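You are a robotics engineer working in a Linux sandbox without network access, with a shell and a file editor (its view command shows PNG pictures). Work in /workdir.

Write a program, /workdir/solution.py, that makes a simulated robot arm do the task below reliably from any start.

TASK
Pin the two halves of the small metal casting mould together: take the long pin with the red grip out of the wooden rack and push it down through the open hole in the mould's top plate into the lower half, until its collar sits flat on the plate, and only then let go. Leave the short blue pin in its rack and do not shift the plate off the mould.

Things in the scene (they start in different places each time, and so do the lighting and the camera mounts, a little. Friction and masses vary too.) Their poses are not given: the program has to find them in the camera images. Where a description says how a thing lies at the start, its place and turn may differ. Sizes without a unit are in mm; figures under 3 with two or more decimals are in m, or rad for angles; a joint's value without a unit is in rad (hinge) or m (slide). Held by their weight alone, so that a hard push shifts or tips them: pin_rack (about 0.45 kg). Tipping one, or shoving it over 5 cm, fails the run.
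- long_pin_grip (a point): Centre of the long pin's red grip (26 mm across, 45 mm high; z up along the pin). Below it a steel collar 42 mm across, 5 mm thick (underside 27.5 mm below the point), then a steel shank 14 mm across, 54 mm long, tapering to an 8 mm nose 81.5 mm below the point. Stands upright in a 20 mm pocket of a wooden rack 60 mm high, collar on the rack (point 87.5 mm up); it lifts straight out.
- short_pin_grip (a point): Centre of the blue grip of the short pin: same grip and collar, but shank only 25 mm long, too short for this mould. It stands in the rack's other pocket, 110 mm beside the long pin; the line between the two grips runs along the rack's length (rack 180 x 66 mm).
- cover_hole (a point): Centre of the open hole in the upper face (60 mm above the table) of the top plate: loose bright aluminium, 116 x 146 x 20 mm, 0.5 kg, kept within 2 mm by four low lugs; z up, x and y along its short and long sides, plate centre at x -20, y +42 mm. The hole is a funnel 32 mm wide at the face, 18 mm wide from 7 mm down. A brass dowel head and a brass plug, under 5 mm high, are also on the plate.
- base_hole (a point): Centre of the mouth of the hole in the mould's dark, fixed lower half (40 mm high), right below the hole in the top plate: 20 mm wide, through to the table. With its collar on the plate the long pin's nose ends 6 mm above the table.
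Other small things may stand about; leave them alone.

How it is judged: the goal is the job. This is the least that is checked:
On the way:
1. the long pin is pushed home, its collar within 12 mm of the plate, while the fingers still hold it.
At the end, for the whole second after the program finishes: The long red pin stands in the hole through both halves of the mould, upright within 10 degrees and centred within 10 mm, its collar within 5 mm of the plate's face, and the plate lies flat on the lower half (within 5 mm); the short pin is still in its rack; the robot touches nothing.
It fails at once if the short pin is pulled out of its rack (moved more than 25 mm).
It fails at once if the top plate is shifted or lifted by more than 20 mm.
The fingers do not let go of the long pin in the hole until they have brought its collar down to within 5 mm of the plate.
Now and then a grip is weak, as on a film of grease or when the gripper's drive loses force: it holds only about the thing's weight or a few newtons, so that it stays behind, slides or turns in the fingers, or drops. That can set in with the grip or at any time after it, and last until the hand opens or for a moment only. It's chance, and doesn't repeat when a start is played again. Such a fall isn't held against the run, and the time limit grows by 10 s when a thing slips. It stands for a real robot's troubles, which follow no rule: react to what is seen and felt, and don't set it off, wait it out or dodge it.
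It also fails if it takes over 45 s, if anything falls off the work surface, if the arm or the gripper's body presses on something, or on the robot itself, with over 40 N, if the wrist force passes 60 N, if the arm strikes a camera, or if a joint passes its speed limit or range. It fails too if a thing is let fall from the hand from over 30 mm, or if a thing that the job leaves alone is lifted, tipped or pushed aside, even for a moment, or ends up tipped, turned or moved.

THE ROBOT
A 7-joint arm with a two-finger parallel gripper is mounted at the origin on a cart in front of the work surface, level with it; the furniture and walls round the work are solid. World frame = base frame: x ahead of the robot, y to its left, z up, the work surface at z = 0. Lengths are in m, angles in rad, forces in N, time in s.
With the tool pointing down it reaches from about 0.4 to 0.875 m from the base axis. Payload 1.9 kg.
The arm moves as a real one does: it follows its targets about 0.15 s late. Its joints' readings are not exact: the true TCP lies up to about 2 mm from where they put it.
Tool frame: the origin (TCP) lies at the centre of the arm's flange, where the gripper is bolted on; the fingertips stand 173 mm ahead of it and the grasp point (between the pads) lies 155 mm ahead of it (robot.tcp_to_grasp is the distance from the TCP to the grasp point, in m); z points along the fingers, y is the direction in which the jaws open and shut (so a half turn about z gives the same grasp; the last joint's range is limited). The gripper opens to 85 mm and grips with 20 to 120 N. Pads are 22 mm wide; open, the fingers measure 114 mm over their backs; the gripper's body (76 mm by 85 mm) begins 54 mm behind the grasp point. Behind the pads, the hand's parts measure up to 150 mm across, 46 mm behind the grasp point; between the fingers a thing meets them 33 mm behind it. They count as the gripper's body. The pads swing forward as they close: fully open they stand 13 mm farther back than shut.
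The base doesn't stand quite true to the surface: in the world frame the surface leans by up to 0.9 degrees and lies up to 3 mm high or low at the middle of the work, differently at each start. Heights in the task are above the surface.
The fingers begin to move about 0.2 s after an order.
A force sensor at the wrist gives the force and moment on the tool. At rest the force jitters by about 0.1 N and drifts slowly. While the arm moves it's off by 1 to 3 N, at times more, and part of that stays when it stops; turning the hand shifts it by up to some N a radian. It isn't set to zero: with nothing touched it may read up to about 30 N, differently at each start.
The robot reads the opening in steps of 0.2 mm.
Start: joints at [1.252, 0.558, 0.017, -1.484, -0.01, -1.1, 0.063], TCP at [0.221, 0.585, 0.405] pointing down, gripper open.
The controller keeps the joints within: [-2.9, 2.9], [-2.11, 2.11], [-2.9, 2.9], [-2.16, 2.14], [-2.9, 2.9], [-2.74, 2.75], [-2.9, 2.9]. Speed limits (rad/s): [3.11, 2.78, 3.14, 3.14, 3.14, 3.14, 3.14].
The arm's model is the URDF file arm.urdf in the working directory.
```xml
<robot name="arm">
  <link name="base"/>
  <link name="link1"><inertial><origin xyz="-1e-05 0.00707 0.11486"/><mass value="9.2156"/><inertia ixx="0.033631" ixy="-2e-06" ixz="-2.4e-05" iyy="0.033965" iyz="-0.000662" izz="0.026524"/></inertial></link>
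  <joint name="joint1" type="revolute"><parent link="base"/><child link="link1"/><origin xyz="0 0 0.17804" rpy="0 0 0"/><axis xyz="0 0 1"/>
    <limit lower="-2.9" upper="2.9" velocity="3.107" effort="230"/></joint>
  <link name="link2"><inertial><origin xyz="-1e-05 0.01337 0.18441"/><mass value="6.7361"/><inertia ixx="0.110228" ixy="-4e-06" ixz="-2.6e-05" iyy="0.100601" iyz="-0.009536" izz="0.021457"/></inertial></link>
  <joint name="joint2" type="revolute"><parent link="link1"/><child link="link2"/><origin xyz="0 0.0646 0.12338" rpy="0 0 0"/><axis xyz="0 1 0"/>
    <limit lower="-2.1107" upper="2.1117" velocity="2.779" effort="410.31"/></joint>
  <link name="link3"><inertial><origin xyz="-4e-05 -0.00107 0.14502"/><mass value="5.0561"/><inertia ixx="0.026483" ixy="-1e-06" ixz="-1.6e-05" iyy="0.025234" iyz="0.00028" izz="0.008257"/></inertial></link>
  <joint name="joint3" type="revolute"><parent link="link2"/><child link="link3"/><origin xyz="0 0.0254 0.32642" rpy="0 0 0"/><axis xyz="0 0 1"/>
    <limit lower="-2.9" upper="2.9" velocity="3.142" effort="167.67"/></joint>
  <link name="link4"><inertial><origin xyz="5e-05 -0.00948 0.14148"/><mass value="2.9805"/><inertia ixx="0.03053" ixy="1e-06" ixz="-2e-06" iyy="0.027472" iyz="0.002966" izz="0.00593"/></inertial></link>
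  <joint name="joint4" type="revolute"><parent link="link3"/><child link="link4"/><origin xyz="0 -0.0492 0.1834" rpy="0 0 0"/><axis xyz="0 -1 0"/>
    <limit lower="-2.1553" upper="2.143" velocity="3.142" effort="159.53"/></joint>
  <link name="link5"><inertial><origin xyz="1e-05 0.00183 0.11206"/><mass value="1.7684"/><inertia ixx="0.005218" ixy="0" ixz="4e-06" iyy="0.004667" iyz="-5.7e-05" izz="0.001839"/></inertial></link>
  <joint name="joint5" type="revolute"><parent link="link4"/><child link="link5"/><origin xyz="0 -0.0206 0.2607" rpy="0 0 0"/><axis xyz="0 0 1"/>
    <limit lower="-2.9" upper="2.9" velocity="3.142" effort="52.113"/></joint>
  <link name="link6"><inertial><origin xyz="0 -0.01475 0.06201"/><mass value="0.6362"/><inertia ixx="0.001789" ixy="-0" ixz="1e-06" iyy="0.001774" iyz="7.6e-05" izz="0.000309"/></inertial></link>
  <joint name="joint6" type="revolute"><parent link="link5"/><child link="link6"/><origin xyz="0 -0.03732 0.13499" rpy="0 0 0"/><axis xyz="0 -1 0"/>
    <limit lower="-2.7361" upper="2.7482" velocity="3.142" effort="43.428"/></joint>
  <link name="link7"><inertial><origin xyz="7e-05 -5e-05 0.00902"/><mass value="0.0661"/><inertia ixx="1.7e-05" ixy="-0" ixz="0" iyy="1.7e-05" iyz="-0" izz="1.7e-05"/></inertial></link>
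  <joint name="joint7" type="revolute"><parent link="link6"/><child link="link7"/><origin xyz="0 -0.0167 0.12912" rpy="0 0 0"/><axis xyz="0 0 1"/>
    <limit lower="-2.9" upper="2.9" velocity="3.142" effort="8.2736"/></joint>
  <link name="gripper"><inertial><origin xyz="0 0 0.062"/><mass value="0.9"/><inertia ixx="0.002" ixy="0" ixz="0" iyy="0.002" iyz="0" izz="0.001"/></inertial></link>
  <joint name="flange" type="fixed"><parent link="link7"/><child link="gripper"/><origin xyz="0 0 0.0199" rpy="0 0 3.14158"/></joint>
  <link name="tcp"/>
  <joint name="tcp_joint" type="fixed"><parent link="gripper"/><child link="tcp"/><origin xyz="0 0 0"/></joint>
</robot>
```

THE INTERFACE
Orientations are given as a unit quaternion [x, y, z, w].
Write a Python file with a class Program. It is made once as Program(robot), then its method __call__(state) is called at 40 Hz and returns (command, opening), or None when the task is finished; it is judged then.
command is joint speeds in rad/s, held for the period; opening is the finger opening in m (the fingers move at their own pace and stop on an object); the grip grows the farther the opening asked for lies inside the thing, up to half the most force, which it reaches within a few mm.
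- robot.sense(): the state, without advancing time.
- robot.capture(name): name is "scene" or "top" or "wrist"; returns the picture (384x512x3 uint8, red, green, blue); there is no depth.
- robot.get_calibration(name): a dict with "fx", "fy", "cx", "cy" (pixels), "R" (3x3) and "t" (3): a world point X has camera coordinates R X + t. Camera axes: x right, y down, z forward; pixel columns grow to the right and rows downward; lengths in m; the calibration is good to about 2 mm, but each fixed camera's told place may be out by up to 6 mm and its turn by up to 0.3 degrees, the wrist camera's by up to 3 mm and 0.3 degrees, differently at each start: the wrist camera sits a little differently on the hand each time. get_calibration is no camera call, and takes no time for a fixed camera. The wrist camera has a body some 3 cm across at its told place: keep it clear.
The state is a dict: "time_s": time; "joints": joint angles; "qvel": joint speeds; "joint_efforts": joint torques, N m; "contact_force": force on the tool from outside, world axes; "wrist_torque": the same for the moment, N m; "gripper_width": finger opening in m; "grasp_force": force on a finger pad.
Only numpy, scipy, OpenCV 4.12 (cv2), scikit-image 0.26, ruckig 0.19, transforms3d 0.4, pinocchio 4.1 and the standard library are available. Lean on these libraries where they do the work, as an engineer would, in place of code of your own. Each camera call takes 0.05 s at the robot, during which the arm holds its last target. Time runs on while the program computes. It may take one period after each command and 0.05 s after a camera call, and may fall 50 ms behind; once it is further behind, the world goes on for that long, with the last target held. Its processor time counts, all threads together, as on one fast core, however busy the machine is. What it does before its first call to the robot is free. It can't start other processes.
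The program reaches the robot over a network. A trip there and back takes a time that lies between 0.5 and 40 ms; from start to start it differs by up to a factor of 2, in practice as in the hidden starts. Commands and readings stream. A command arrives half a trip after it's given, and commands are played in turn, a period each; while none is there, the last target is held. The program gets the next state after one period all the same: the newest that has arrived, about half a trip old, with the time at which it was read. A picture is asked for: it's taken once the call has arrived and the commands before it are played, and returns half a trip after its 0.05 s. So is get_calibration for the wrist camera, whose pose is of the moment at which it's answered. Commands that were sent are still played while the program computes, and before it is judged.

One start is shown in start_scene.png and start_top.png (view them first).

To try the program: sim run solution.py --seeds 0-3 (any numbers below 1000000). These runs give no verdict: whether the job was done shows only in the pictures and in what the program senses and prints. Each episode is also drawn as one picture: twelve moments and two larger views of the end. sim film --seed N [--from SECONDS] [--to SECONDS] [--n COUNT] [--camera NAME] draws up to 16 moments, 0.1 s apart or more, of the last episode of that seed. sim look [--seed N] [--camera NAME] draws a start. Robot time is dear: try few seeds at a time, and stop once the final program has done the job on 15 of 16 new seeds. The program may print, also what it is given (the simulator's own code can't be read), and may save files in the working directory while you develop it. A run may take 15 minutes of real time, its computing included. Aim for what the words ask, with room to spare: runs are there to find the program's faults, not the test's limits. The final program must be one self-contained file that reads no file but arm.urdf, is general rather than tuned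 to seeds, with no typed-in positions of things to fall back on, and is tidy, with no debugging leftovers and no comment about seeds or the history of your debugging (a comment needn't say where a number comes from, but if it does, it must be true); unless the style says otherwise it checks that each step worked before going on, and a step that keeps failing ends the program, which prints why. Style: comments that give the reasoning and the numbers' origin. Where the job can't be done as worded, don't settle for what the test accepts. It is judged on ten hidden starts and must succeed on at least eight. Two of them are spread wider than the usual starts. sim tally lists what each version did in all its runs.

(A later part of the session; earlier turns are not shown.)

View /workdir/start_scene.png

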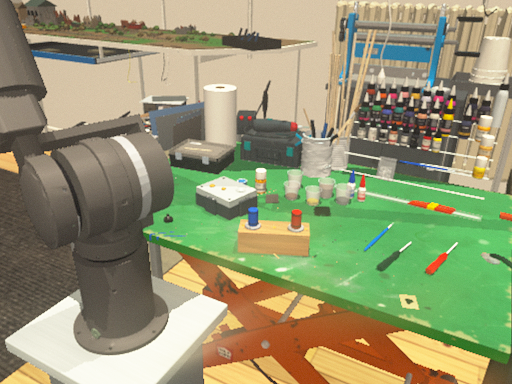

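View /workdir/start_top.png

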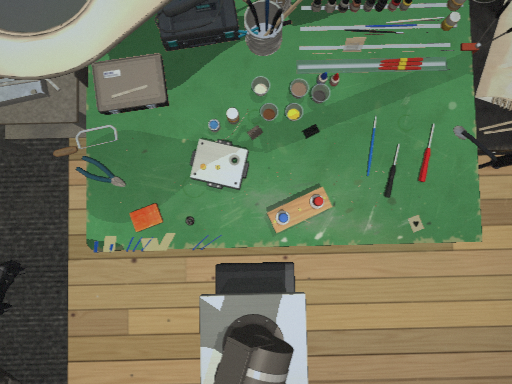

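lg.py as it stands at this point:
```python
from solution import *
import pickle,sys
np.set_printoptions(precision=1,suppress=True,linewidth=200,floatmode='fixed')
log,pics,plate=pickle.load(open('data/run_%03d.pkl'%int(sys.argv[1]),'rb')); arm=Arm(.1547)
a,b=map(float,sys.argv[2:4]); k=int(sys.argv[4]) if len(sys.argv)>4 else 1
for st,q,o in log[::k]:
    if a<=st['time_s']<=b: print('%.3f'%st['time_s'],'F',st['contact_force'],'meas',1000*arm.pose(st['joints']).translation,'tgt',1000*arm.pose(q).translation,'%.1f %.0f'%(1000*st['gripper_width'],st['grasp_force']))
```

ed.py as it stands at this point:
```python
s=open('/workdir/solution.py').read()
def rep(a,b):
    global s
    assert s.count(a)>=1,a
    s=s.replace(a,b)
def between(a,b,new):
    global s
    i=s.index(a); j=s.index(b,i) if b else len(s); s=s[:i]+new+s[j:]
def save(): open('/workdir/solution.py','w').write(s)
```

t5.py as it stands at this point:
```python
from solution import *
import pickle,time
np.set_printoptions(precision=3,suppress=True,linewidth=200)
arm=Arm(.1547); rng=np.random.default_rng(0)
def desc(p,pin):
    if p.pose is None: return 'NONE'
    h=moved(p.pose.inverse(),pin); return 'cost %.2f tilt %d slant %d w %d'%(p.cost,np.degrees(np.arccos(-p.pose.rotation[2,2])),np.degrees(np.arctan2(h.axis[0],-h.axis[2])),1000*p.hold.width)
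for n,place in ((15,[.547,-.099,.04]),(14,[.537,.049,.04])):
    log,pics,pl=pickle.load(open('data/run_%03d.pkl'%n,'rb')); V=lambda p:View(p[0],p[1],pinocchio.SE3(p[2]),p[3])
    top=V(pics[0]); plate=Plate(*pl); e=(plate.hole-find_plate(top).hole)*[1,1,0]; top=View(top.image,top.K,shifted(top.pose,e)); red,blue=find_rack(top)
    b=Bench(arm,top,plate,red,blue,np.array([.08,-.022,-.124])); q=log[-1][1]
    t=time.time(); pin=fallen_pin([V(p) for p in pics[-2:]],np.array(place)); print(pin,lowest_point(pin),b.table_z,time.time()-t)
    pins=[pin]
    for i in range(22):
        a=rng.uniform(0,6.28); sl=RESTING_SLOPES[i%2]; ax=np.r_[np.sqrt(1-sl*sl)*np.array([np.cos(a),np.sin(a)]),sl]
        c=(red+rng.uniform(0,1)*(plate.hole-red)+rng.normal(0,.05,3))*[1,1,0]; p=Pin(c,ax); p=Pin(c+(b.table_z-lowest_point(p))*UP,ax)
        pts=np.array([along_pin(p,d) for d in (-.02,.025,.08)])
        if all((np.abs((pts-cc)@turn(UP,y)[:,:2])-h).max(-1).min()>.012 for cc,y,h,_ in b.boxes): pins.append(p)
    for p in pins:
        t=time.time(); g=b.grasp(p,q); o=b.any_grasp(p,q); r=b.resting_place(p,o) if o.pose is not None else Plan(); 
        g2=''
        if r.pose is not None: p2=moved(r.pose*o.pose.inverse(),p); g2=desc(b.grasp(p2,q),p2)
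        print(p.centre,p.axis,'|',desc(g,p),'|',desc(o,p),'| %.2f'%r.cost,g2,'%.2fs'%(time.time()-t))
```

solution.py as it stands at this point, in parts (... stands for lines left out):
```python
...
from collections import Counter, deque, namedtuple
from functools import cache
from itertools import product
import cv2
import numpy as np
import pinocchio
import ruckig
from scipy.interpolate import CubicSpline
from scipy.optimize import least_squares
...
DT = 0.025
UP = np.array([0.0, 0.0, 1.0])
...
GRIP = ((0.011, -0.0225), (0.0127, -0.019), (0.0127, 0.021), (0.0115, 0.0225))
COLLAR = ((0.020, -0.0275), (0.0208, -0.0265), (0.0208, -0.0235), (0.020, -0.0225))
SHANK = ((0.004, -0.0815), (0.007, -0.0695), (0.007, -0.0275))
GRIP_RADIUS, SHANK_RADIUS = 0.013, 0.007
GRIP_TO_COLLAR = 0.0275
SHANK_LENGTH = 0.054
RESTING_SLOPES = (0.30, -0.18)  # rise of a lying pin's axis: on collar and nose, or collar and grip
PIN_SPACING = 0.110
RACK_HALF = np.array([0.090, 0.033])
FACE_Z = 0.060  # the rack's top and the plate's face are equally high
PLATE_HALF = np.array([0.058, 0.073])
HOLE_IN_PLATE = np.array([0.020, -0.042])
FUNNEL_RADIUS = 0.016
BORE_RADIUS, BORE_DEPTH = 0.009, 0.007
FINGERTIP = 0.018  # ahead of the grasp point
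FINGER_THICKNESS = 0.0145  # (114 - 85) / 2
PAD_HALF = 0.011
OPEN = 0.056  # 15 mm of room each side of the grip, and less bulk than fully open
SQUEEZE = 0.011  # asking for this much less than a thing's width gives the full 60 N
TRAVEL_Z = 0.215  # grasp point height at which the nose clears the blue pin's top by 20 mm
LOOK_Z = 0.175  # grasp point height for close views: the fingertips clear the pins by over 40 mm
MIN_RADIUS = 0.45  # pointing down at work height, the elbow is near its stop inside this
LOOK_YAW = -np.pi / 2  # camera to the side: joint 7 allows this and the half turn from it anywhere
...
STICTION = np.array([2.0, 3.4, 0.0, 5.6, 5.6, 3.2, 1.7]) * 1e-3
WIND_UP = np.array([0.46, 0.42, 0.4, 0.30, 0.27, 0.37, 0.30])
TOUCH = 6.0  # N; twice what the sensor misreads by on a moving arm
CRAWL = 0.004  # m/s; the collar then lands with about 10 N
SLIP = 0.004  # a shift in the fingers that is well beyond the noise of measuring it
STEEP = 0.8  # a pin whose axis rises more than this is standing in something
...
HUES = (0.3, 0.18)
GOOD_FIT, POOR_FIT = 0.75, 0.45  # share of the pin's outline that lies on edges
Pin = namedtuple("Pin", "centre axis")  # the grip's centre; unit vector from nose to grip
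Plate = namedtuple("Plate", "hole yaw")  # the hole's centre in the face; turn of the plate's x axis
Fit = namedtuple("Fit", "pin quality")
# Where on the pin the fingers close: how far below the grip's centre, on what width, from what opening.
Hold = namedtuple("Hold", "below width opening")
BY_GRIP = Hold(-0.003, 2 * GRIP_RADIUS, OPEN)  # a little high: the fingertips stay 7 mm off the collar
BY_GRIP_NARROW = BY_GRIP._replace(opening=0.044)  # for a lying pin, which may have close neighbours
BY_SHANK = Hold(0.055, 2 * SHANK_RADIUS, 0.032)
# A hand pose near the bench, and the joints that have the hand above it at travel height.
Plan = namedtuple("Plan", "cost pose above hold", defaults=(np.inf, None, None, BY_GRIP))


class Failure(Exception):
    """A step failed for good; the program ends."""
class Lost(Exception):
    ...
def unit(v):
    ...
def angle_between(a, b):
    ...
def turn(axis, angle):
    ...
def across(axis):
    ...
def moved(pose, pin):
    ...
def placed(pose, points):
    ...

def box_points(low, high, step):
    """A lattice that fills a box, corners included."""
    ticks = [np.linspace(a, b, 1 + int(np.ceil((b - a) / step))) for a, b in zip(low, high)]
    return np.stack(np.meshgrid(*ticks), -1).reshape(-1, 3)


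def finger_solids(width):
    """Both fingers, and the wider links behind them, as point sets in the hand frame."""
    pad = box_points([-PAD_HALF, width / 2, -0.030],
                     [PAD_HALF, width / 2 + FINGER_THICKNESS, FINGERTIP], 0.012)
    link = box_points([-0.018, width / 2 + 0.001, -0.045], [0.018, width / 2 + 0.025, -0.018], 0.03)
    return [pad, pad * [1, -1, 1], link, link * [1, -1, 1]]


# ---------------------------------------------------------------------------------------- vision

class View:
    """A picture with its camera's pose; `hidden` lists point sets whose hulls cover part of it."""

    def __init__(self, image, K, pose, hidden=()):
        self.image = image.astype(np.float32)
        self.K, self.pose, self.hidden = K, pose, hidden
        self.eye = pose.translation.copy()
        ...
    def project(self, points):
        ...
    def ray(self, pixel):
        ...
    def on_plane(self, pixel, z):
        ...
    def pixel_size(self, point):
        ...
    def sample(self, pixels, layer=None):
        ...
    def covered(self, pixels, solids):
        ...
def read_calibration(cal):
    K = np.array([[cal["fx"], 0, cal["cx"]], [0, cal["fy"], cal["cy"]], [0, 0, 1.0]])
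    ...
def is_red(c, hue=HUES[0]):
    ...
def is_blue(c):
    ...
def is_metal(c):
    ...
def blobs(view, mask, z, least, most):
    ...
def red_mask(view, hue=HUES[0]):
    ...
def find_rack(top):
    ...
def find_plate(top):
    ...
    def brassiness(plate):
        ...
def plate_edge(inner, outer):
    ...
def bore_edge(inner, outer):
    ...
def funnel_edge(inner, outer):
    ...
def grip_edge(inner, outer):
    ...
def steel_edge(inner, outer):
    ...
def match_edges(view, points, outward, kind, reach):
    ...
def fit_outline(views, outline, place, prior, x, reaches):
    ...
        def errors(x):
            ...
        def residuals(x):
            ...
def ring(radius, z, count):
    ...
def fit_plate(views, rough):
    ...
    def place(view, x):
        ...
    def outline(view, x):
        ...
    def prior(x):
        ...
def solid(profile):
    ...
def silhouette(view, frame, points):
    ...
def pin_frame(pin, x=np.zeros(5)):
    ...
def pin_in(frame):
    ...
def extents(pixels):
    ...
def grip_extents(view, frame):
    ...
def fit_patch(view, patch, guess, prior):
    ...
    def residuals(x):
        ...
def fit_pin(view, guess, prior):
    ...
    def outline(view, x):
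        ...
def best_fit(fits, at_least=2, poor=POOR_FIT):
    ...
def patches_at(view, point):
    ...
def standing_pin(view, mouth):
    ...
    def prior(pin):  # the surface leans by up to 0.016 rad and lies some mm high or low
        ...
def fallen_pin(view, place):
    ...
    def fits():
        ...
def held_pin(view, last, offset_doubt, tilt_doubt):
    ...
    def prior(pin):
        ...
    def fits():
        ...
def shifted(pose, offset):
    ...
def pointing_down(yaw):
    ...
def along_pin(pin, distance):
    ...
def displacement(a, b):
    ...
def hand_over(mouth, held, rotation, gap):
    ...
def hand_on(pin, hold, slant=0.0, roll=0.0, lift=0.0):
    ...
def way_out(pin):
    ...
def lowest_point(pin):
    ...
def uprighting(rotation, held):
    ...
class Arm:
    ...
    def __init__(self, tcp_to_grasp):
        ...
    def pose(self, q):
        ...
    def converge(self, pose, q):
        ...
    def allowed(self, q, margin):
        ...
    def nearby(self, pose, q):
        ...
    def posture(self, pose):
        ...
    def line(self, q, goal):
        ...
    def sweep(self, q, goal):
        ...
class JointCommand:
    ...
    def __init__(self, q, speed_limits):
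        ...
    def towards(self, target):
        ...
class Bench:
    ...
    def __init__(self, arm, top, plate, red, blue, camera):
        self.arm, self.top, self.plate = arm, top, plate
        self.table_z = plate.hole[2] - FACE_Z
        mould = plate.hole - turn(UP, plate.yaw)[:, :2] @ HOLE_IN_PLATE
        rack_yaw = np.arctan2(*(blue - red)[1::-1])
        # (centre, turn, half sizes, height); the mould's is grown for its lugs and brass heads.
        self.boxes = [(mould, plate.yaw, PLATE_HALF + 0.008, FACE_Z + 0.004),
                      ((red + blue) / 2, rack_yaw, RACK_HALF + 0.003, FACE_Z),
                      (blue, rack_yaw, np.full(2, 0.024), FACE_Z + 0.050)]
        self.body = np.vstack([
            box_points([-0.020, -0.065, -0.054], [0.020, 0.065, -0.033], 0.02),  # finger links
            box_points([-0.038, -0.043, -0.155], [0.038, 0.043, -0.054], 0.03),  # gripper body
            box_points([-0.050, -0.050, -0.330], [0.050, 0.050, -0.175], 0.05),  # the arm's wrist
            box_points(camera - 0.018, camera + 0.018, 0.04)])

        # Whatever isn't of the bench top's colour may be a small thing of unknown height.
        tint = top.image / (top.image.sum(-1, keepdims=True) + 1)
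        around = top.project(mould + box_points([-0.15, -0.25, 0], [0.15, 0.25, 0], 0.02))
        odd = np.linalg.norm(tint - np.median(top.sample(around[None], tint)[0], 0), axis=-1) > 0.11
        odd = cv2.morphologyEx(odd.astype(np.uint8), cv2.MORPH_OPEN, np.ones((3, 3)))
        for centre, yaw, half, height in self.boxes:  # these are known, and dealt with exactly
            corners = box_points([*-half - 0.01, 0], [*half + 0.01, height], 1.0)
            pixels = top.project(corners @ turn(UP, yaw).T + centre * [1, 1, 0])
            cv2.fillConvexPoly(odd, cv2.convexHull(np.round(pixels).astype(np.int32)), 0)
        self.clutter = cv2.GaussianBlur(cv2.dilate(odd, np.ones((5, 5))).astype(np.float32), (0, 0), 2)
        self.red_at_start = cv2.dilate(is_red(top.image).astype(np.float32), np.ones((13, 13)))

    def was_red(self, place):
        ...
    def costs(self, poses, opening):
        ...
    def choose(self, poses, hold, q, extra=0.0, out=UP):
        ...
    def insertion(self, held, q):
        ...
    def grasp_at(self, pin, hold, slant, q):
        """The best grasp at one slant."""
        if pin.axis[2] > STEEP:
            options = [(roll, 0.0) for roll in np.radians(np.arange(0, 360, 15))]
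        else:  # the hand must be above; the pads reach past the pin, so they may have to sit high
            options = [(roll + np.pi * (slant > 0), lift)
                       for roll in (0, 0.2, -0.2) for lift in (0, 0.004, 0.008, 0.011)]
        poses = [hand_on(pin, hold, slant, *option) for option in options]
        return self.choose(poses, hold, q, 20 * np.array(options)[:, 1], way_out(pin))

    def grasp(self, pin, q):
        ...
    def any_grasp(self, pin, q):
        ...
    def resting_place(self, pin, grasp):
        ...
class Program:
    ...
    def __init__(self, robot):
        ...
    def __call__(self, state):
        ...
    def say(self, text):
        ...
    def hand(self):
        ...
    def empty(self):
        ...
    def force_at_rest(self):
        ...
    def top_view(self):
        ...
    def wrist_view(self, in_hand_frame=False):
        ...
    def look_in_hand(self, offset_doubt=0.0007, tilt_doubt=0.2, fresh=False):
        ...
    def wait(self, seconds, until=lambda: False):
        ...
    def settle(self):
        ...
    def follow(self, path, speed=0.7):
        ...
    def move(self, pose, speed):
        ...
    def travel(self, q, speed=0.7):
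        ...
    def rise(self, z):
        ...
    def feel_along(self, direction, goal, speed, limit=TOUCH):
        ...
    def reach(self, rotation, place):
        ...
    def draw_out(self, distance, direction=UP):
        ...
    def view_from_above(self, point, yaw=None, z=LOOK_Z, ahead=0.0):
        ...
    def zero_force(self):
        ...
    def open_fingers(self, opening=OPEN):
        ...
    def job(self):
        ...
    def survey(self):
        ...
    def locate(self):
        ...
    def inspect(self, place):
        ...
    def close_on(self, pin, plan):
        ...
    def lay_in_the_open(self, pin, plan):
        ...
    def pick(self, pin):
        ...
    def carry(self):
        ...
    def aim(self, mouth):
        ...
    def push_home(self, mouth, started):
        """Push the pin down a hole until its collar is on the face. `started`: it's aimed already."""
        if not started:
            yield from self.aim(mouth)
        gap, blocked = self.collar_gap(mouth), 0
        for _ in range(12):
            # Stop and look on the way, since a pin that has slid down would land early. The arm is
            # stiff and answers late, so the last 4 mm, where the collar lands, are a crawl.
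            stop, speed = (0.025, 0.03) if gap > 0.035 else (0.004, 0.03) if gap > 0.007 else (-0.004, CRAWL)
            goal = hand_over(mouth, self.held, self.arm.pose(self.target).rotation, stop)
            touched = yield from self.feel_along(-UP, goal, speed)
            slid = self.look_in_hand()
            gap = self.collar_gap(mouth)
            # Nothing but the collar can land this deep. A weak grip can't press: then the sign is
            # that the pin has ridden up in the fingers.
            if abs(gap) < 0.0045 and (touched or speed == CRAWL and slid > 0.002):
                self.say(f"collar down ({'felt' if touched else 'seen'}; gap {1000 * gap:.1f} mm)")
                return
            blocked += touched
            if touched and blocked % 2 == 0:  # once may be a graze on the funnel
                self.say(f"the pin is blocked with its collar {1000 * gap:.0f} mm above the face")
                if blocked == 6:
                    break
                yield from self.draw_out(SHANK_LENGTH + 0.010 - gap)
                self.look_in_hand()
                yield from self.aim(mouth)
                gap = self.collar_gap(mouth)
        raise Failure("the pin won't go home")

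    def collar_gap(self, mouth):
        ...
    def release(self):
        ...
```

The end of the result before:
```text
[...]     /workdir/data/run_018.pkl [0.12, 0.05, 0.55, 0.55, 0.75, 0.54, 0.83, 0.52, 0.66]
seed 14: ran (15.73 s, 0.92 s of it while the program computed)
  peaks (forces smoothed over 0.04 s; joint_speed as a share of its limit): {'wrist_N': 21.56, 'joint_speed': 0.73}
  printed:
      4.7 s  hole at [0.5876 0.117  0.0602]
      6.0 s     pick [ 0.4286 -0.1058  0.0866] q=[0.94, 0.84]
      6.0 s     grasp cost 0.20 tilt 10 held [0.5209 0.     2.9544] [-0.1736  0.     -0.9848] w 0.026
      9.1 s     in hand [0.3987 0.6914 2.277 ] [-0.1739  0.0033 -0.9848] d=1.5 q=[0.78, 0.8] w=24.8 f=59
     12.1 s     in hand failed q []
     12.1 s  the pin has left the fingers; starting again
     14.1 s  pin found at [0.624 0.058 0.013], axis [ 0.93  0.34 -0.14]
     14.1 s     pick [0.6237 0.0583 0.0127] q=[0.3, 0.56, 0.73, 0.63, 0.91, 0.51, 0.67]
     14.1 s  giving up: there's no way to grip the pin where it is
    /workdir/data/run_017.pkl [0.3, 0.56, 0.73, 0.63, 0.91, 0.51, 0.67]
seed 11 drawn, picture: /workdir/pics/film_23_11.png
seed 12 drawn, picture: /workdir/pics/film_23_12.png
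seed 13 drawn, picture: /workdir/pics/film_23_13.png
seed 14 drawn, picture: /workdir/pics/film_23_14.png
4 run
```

```bash
cd /workdir; python -c "
import pickle,cv2,numpy as np
L=lambda n:pickle.load(open('data/run_%03d.pkl'%n,'rb'))[1]
a=[L(18)[-1],L(17)[-1],L(19)[-3]]; b=[p for p in L(20) if p[5] is True]; print([(p[4]['time_s']) for p in b])
b=[b[-6],b[-3],b[-1]]
cv2.imwrite('m.png',np.vstack([np.hstack([p[0][...,::-1] for p in r]) for r in (a,b)]))"; python lg.py 20 36.5 43 5
```

View /workdir/m.png

View /workdir/pics/film_23_11.png

```text
[9.9667, 11.2167, 11.8667, 13.375, 32.075, 33.5583, 35.0083, 35.7833, 37.7083, 39.0083, 42.8833]
36.533 F [-5.6  5.1 -6.2] meas [ 450.2 -276.2  143.5] tgt [ 449.7 -276.1  138.6] 23.9 60
36.658 F [-5.8  4.2 -6.2] meas [ 450.0 -276.1  139.6] tgt [ 449.7 -276.1  134.8] 23.9 60
36.783 F [-5.5  4.5 -6.4] meas [ 449.9 -276.0  135.8] tgt [ 449.7 -276.1  131.1] 23.9 60
36.908 F [-5.9  4.2 -6.3] meas [ 449.8 -276.0  132.1] tgt [ 449.7 -276.1  127.3] 23.9 60
37.033 F [-6.0  4.7 -7.3] meas [ 449.8 -275.9  128.3] tgt [ 449.7 -276.1  123.6] 23.9 60
37.158 F [-6.2  4.4 -5.5] meas [ 451.0 -276.0  124.8] tgt [ 449.7 -276.1  119.8] 23.9 60
37.283 F [-6.0  5.5 -6.1] meas [ 450.8 -276.3  120.9] tgt [ 449.7 -276.1  116.1] 23.9 60
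37.408 F [-5.5  5.1 -6.2] meas [ 450.7 -276.3  117.2] tgt [ 449.7 -276.1  113.8] 23.9 60
37.533 F [-6.2  4.8 -6.7] meas [ 450.4 -276.2  114.6] tgt [ 449.7 -276.1  113.8] 23.9 60
37.658 F [-5.8  4.9 -6.2] meas [ 450.4 -276.2  114.3] tgt [ 449.7 -276.1  113.8] 23.9 60
38.058 F [-6.0  5.2 -5.9] meas [ 450.5 -276.2  114.2] tgt [ 449.7 -276.1  110.8] 23.9 60
38.183 F [-6.0  4.7 -7.0] meas [ 450.5 -276.2  112.3] tgt [ 449.7 -276.1  107.1] 23.9 60
38.308 F [-5.5  5.3 -6.7] meas [ 450.1 -276.1  108.2] tgt [ 449.7 -276.1  103.3] 23.9 60
38.433 F [-5.9  4.7 -6.5] meas [ 450.2 -276.0  104.2] tgt [ 449.7 -276.1   99.6] 23.9 60
38.558 F [-5.6  5.0 -6.1] meas [ 450.6 -276.0  100.5] tgt [ 449.7 -276.1   95.8] 23.9 60
38.683 F [-5.5  4.6 -6.2] meas [ 450.5 -275.9   96.9] tgt [ 449.7 -276.1   92.8] 23.9 60
38.808 F [-5.7  5.2 -6.2] meas [ 450.4 -275.8   93.9] tgt [ 449.7 -276.1   92.8] 23.9 60
38.933 F [-5.7  5.0 -5.8] meas [ 450.4 -275.8   93.3] tgt [ 449.7 -276.1   92.8] 23.9 60
39.308 F [-6.0  5.8 -5.3] meas [ 450.5 -276.4   93.1] tgt [ 447.9 -281.1   92.4] 23.9 60
39.433 F [-5.4  6.6 -6.3] meas [ 449.9 -280.2   92.8] tgt [ 447.2 -282.8   91.9] 23.9 60
39.558 F [-2.8 13.3 -4.2] meas [ 448.0 -282.2   92.0] tgt [ 447.1 -283.2   91.6] 23.9 61
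39.683 F [-4.5 15.0 -4.1] meas [ 448.1 -282.4   91.8] tgt [ 447.1 -283.1   91.5] 23.9 61
39.808 F [-4.3 15.1 -4.1] meas [ 448.1 -282.4   91.8] tgt [ 447.2 -282.8   91.3] 23.9 61
39.933 F [-4.5 15.0 -4.1] meas [ 448.1 -282.4   91.8] tgt [ 447.2 -282.4   91.2] 23.9 61
40.058 F [-4.6 14.9 -4.3] meas [ 448.1 -282.4   91.8] tgt [ 447.3 -282.0   91.0] 23.9 61
40.183 F [-4.6 15.0 -4.4] meas [ 448.1 -282.4   91.8] tgt [ 447.3 -281.7   90.9] 23.9 61
40.308 F [-4.6 15.0 -4.4] meas [ 448.1 -282.4   91.8] tgt [ 447.4 -281.3   90.8] 23.9 61
40.433 F [-4.6 15.1 -4.4] meas [ 448.1 -282.4   91.8] tgt [ 447.4 -280.9   90.6] 23.9 61
40.558 F [-4.7 15.1 -4.5] meas [ 448.1 -282.4   91.8] tgt [ 447.4 -280.6   90.5] 23.9 61
40.683 F [-4.8 15.2 -4.6] meas [ 448.1 -282.4   91.8] tgt [ 447.5 -280.2   90.3] 23.9 61
40.808 F [-4.8 15.1 -4.7] meas [ 448.1 -282.4   91.8] tgt [ 447.5 -279.8   90.2] 23.9 61
40.933 F [-5.0 15.2 -4.6] meas [ 448.1 -282.4   91.8] tgt [ 447.6 -279.4   90.0] 23.9 61
41.058 F [-4.4 15.1 -3.9] meas [ 448.0 -282.4   91.7] tgt [ 447.6 -279.0   89.9] 23.9 61
41.183 F [-2.4 14.6 -3.8] meas [ 447.9 -282.4   91.4] tgt [ 447.6 -278.7   89.8] 23.9 61
41.308 F [-2.3 14.5 -3.7] meas [ 447.9 -282.4   91.2] tgt [ 447.7 -278.3   89.6] 23.9 61
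41.433 F [-2.1 14.1 -3.9] meas [ 447.8 -282.4   91.1] tgt [ 447.9 -278.0   89.5] 23.9 61
41.558 F [-3.2 12.4 -4.6] meas [ 448.0 -281.9   90.9] tgt [ 448.0 -277.6   89.3] 23.9 61
41.683 F [-3.5 10.9 -4.6] meas [ 448.1 -281.7   90.8] tgt [ 448.1 -277.4   89.1] 23.9 61
41.808 F [-3.6 10.5 -4.9] meas [ 448.1 -281.5   90.6] tgt [ 448.1 -277.2   88.9] 23.9 61
41.933 F [-3.6 10.1 -5.0] meas [ 448.0 -281.4   90.3] tgt [ 448.2 -277.0   88.6] 23.9 61
42.058 F [-3.9 10.2 -4.8] meas [ 448.0 -281.3   90.1] tgt [ 448.2 -276.9   88.4] 23.9 60
42.183 F [-4.1  9.7 -5.2] meas [ 447.9 -281.2   89.9] tgt [ 448.3 -276.8   88.1] 23.9 60
42.308 F [-4.6  7.2 -5.5] meas [ 448.0 -280.8   89.5] tgt [ 448.3 -276.6   87.8] 23.9 60
42.433 F [-5.4  3.5  4.3] meas [ 447.8 -279.5   89.1] tgt [ 448.3 -276.6   89.5] 23.9 60
42.558 F [-5.4  3.7  0.1] meas [ 447.7 -278.7   89.1] tgt [ 448.3 -276.6   89.5] 23.9 60
42.683 F [-5.4  3.9 -1.5] meas [ 447.4 -278.3   89.2] tgt [ 448.3 -276.6   89.5] 23.9 60
42.808 F [-5.4  4.1 -6.2] meas [ 447.3 -277.4   89.5] tgt [ 448.3 -276.6   89.5] 23.9 60
```

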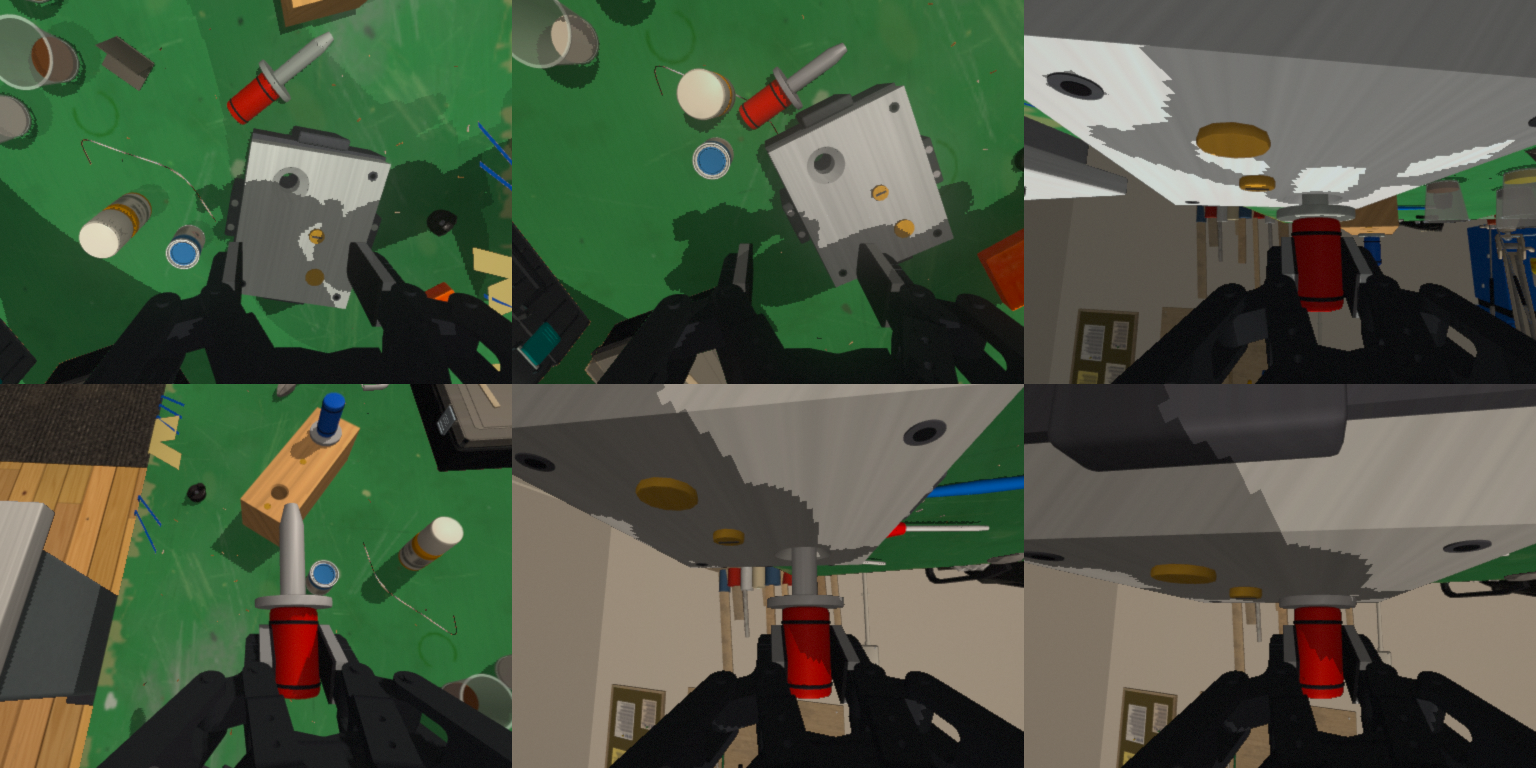

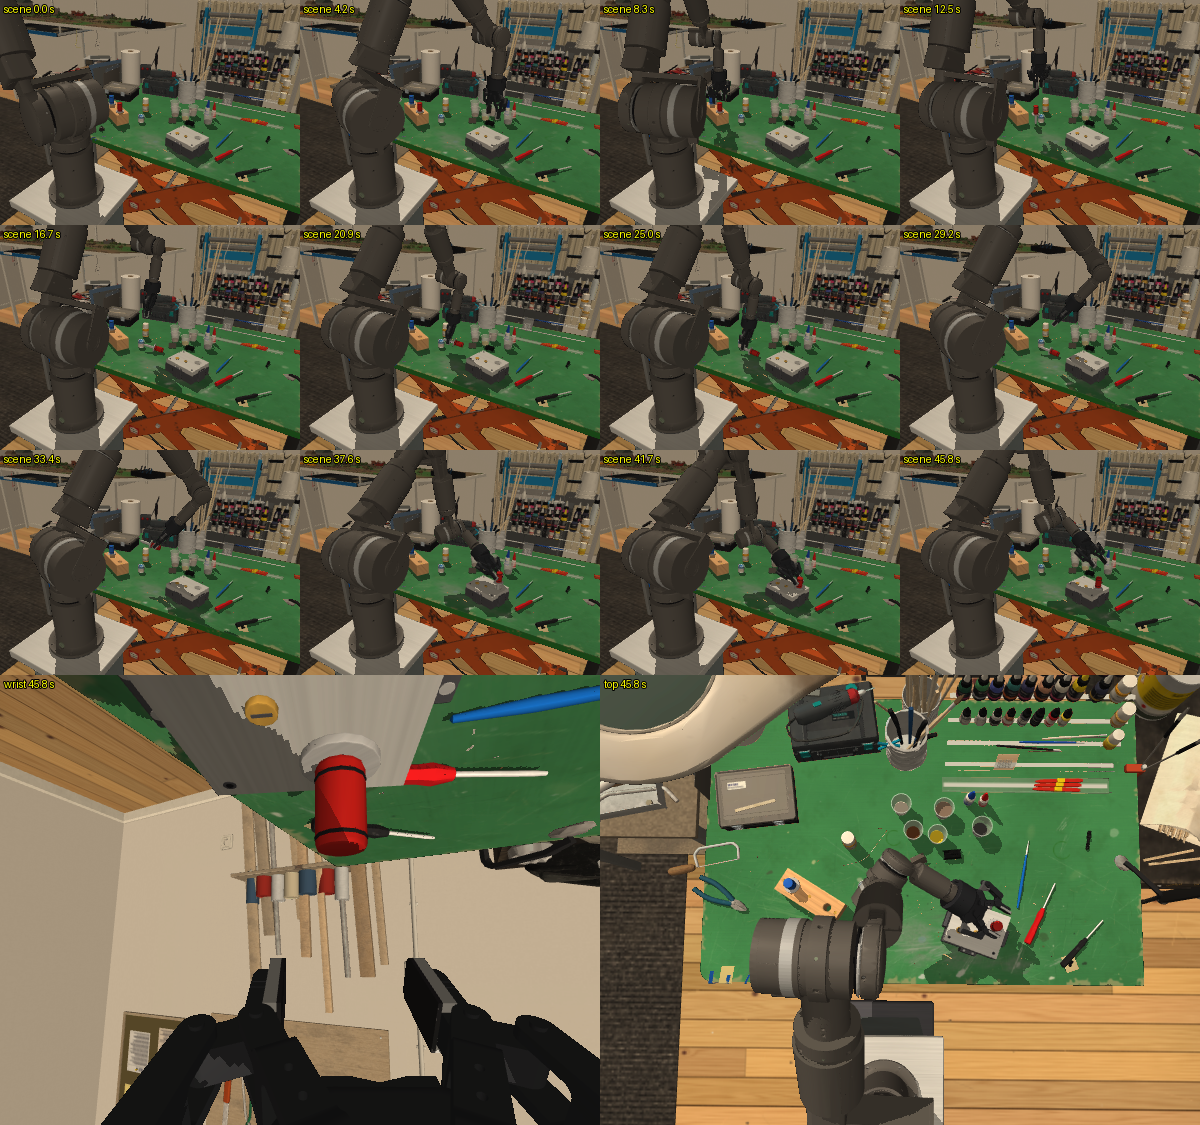

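```bash
cd /workdir; python - <<'E'
from ed import *
between("def finger_solids","# ----",'''def finger_solids(width):
    """Both fingers, and the wider links behind them, as point sets in the hand frame."""
    pad = box_points([-PAD_HALF, width / 2, -0.030],
                     [PAD_HALF, width / 2 + FINGER_THICKNESS, FINGERTIP], 0.012)
    # The links move with the pads and reach (150 - 85) / 2 beyond them, 33 to 46 mm behind the
    # grasp point. Their slope and their 36 mm breadth are read off the wrist pictures.
    link = np.vstack([box_points([-0.018, width / 2 + 0.001, z], [0.018, width / 2 + out, z], 0.018)
                      for z, out in ((-0.018, 0.020), (-0.031, 0.033), (-0.054, 0.033))])
    return [pad, pad * [1, -1, 1], link, link * [1, -1, 1]]


''')
rep('''            box_points([-0.020, -0.065, -0.054], [0.020, 0.065, -0.033], 0.02),  # finger links
''','''            box_points([-0.020, -0.070, -0.100], [0.020, 0.070, -0.062], 0.02),  # finger drives
''')
rep("camera + 0.018, 0.04)","camera + 0.018, 0.018)")
between("        # (centre, turn, half sizes","                      ((red + blue)",'''        # (centre, turn, half sizes, height). The mould's base and brass heads add 4 mm; its lugs
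        # show in the pictures as about 50 mm long and 15 mm proud.
        self.boxes = [(mould, plate.yaw, PLATE_HALF + 0.004, FACE_Z + 0.004),
                      (mould, plate.yaw, np.array([PLATE_HALF[0] + 0.015, 0.026]), 0.052),
                      (mould, plate.yaw, np.array([0.026, PLATE_HALF[1] + 0.015]), 0.052),
''')
rep("for roll in (0, 0.2, -0.2) for","for roll in (0, 0.2, -0.2, 0.4, -0.4) for")
rep("BY_SHANK = Hold(0.055, 2 * SHANK_RADIUS, 0.032)","BY_SHANK = Hold(0.062, 2 * SHANK_RADIUS, 0.028)")
# no sideways re-aiming once the shank is in a hole
rep('''        gap, blocked = self.collar_gap(mouth), 0
''','''        gap, blocked = self.collar_gap(mouth), 0
        line = self.arm.pose(self.target)  # in the hole only the side forces may steer the hand off it
''')
rep('''            goal = hand_over(mouth, self.held, self.arm.pose(self.target).rotation, stop)
''','''            height = mouth[2] + stop - (line.rotation @ along_pin(self.held, GRIP_TO_COLLAR))[2]
            goal = shifted(line, (height - line.translation[2]) * UP)
''')
rep('''            slid = self.look_in_hand()
            gap =''','''            slid = self.look_in_hand(tilt_doubt=0.01)  # the hole keeps it from turning
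            gap =''')
rep('''                gap = self.collar_gap(mouth)
        raise''','''                gap, line = self.collar_gap(mouth), self.arm.pose(self.target)
        raise''')
save()
E
cat > t6.py <<'E'
from solution import *
import pickle,time,sys
np.set_printoptions(precision=3,suppress=True,linewidth=200)
arm=Arm(.1547);V=lambda p:View(p[0],p[1],pinocchio.SE3(p[2]),p[3])
def desc(p,pin):
    if p.pose is None: return 'NONE'
    h=moved(p.pose.inverse(),pin); return 'cost %.2f tilt %d slant %d w %d'%(p.cost,np.degrees(np.arccos(-p.pose.rotation[2,2])),np.degrees(np.arctan2(h.axis[0],-h.axis[2])),1000*p.hold.width)
for n,place in ((18,[.537,.007,.04]),(17,[.624,.058,.04])):
    log,pics,pl=pickle.load(open('data/run_%03d.pkl'%n,'rb'))
    top=V(pics[0]); plate=Plate(*pl); e=(plate.hole-find_plate(top).hole)*[1,1,0]; top=View(top.image,top.K,shifted(top.pose,e)); red,blue=find_rack(top)
    b=Bench(arm,top,plate,red,blue,np.array([.08,-.022,-.124])); q=log[-1][1]
    p=fallen_pin(V(pics[-1]),np.array(place)); print(p,lowest_point(p),b.table_z); b.table_z=lowest_point(p)
    t=time.time();print(desc(b.grasp(p,q),p),'|',desc(b.any_grasp(p,q),p),time.time()-t)
log,pics,pl=pickle.load(open('data/run_020.pkl','rb')); hp=[p for p in pics if p[5] is True]; last=Pin(*hp[-3][6])
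for p in hp[-3:]: print(1000*displacement(held_pin(V(p),last,.0007,.01),last))
out=[]
for p in (hp[2],pics[-1]):
    M=pinocchio.SE3(hp[2][2]); v=View(p[0],p[1],M); im=(255*(p[0][...,::-1]/255)**.5).astype(np.uint8).copy()
    for f in finger_solids(p[4]['gripper_width']): cv2.polylines(im,[cv2.convexHull(v.project(f).astype(np.int32))],True,(0,255,255))
    out.append(cv2.resize(im[200:],None,fx=2.5,fy=2.5))
cv2.imwrite('m.png',np.vstack(out))
E
python t6.py
```

View /workdir/m.png

```text
Pin(centre=array([0.537, 0.007, 0.013]), axis=array([ 0.911,  0.385, -0.147])) -0.0044812775370706 0.002604096147721141
NONE | NONE 0.24808168411254883
Pin(centre=array([0.624, 0.058, 0.013]), axis=array([ 0.931,  0.339, -0.138])) -0.004647795539919135 0.0002052871421854216
NONE | NONE 0.235382080078125
0.1885154060139458
11.666300766201582
0.4741249658884621
```

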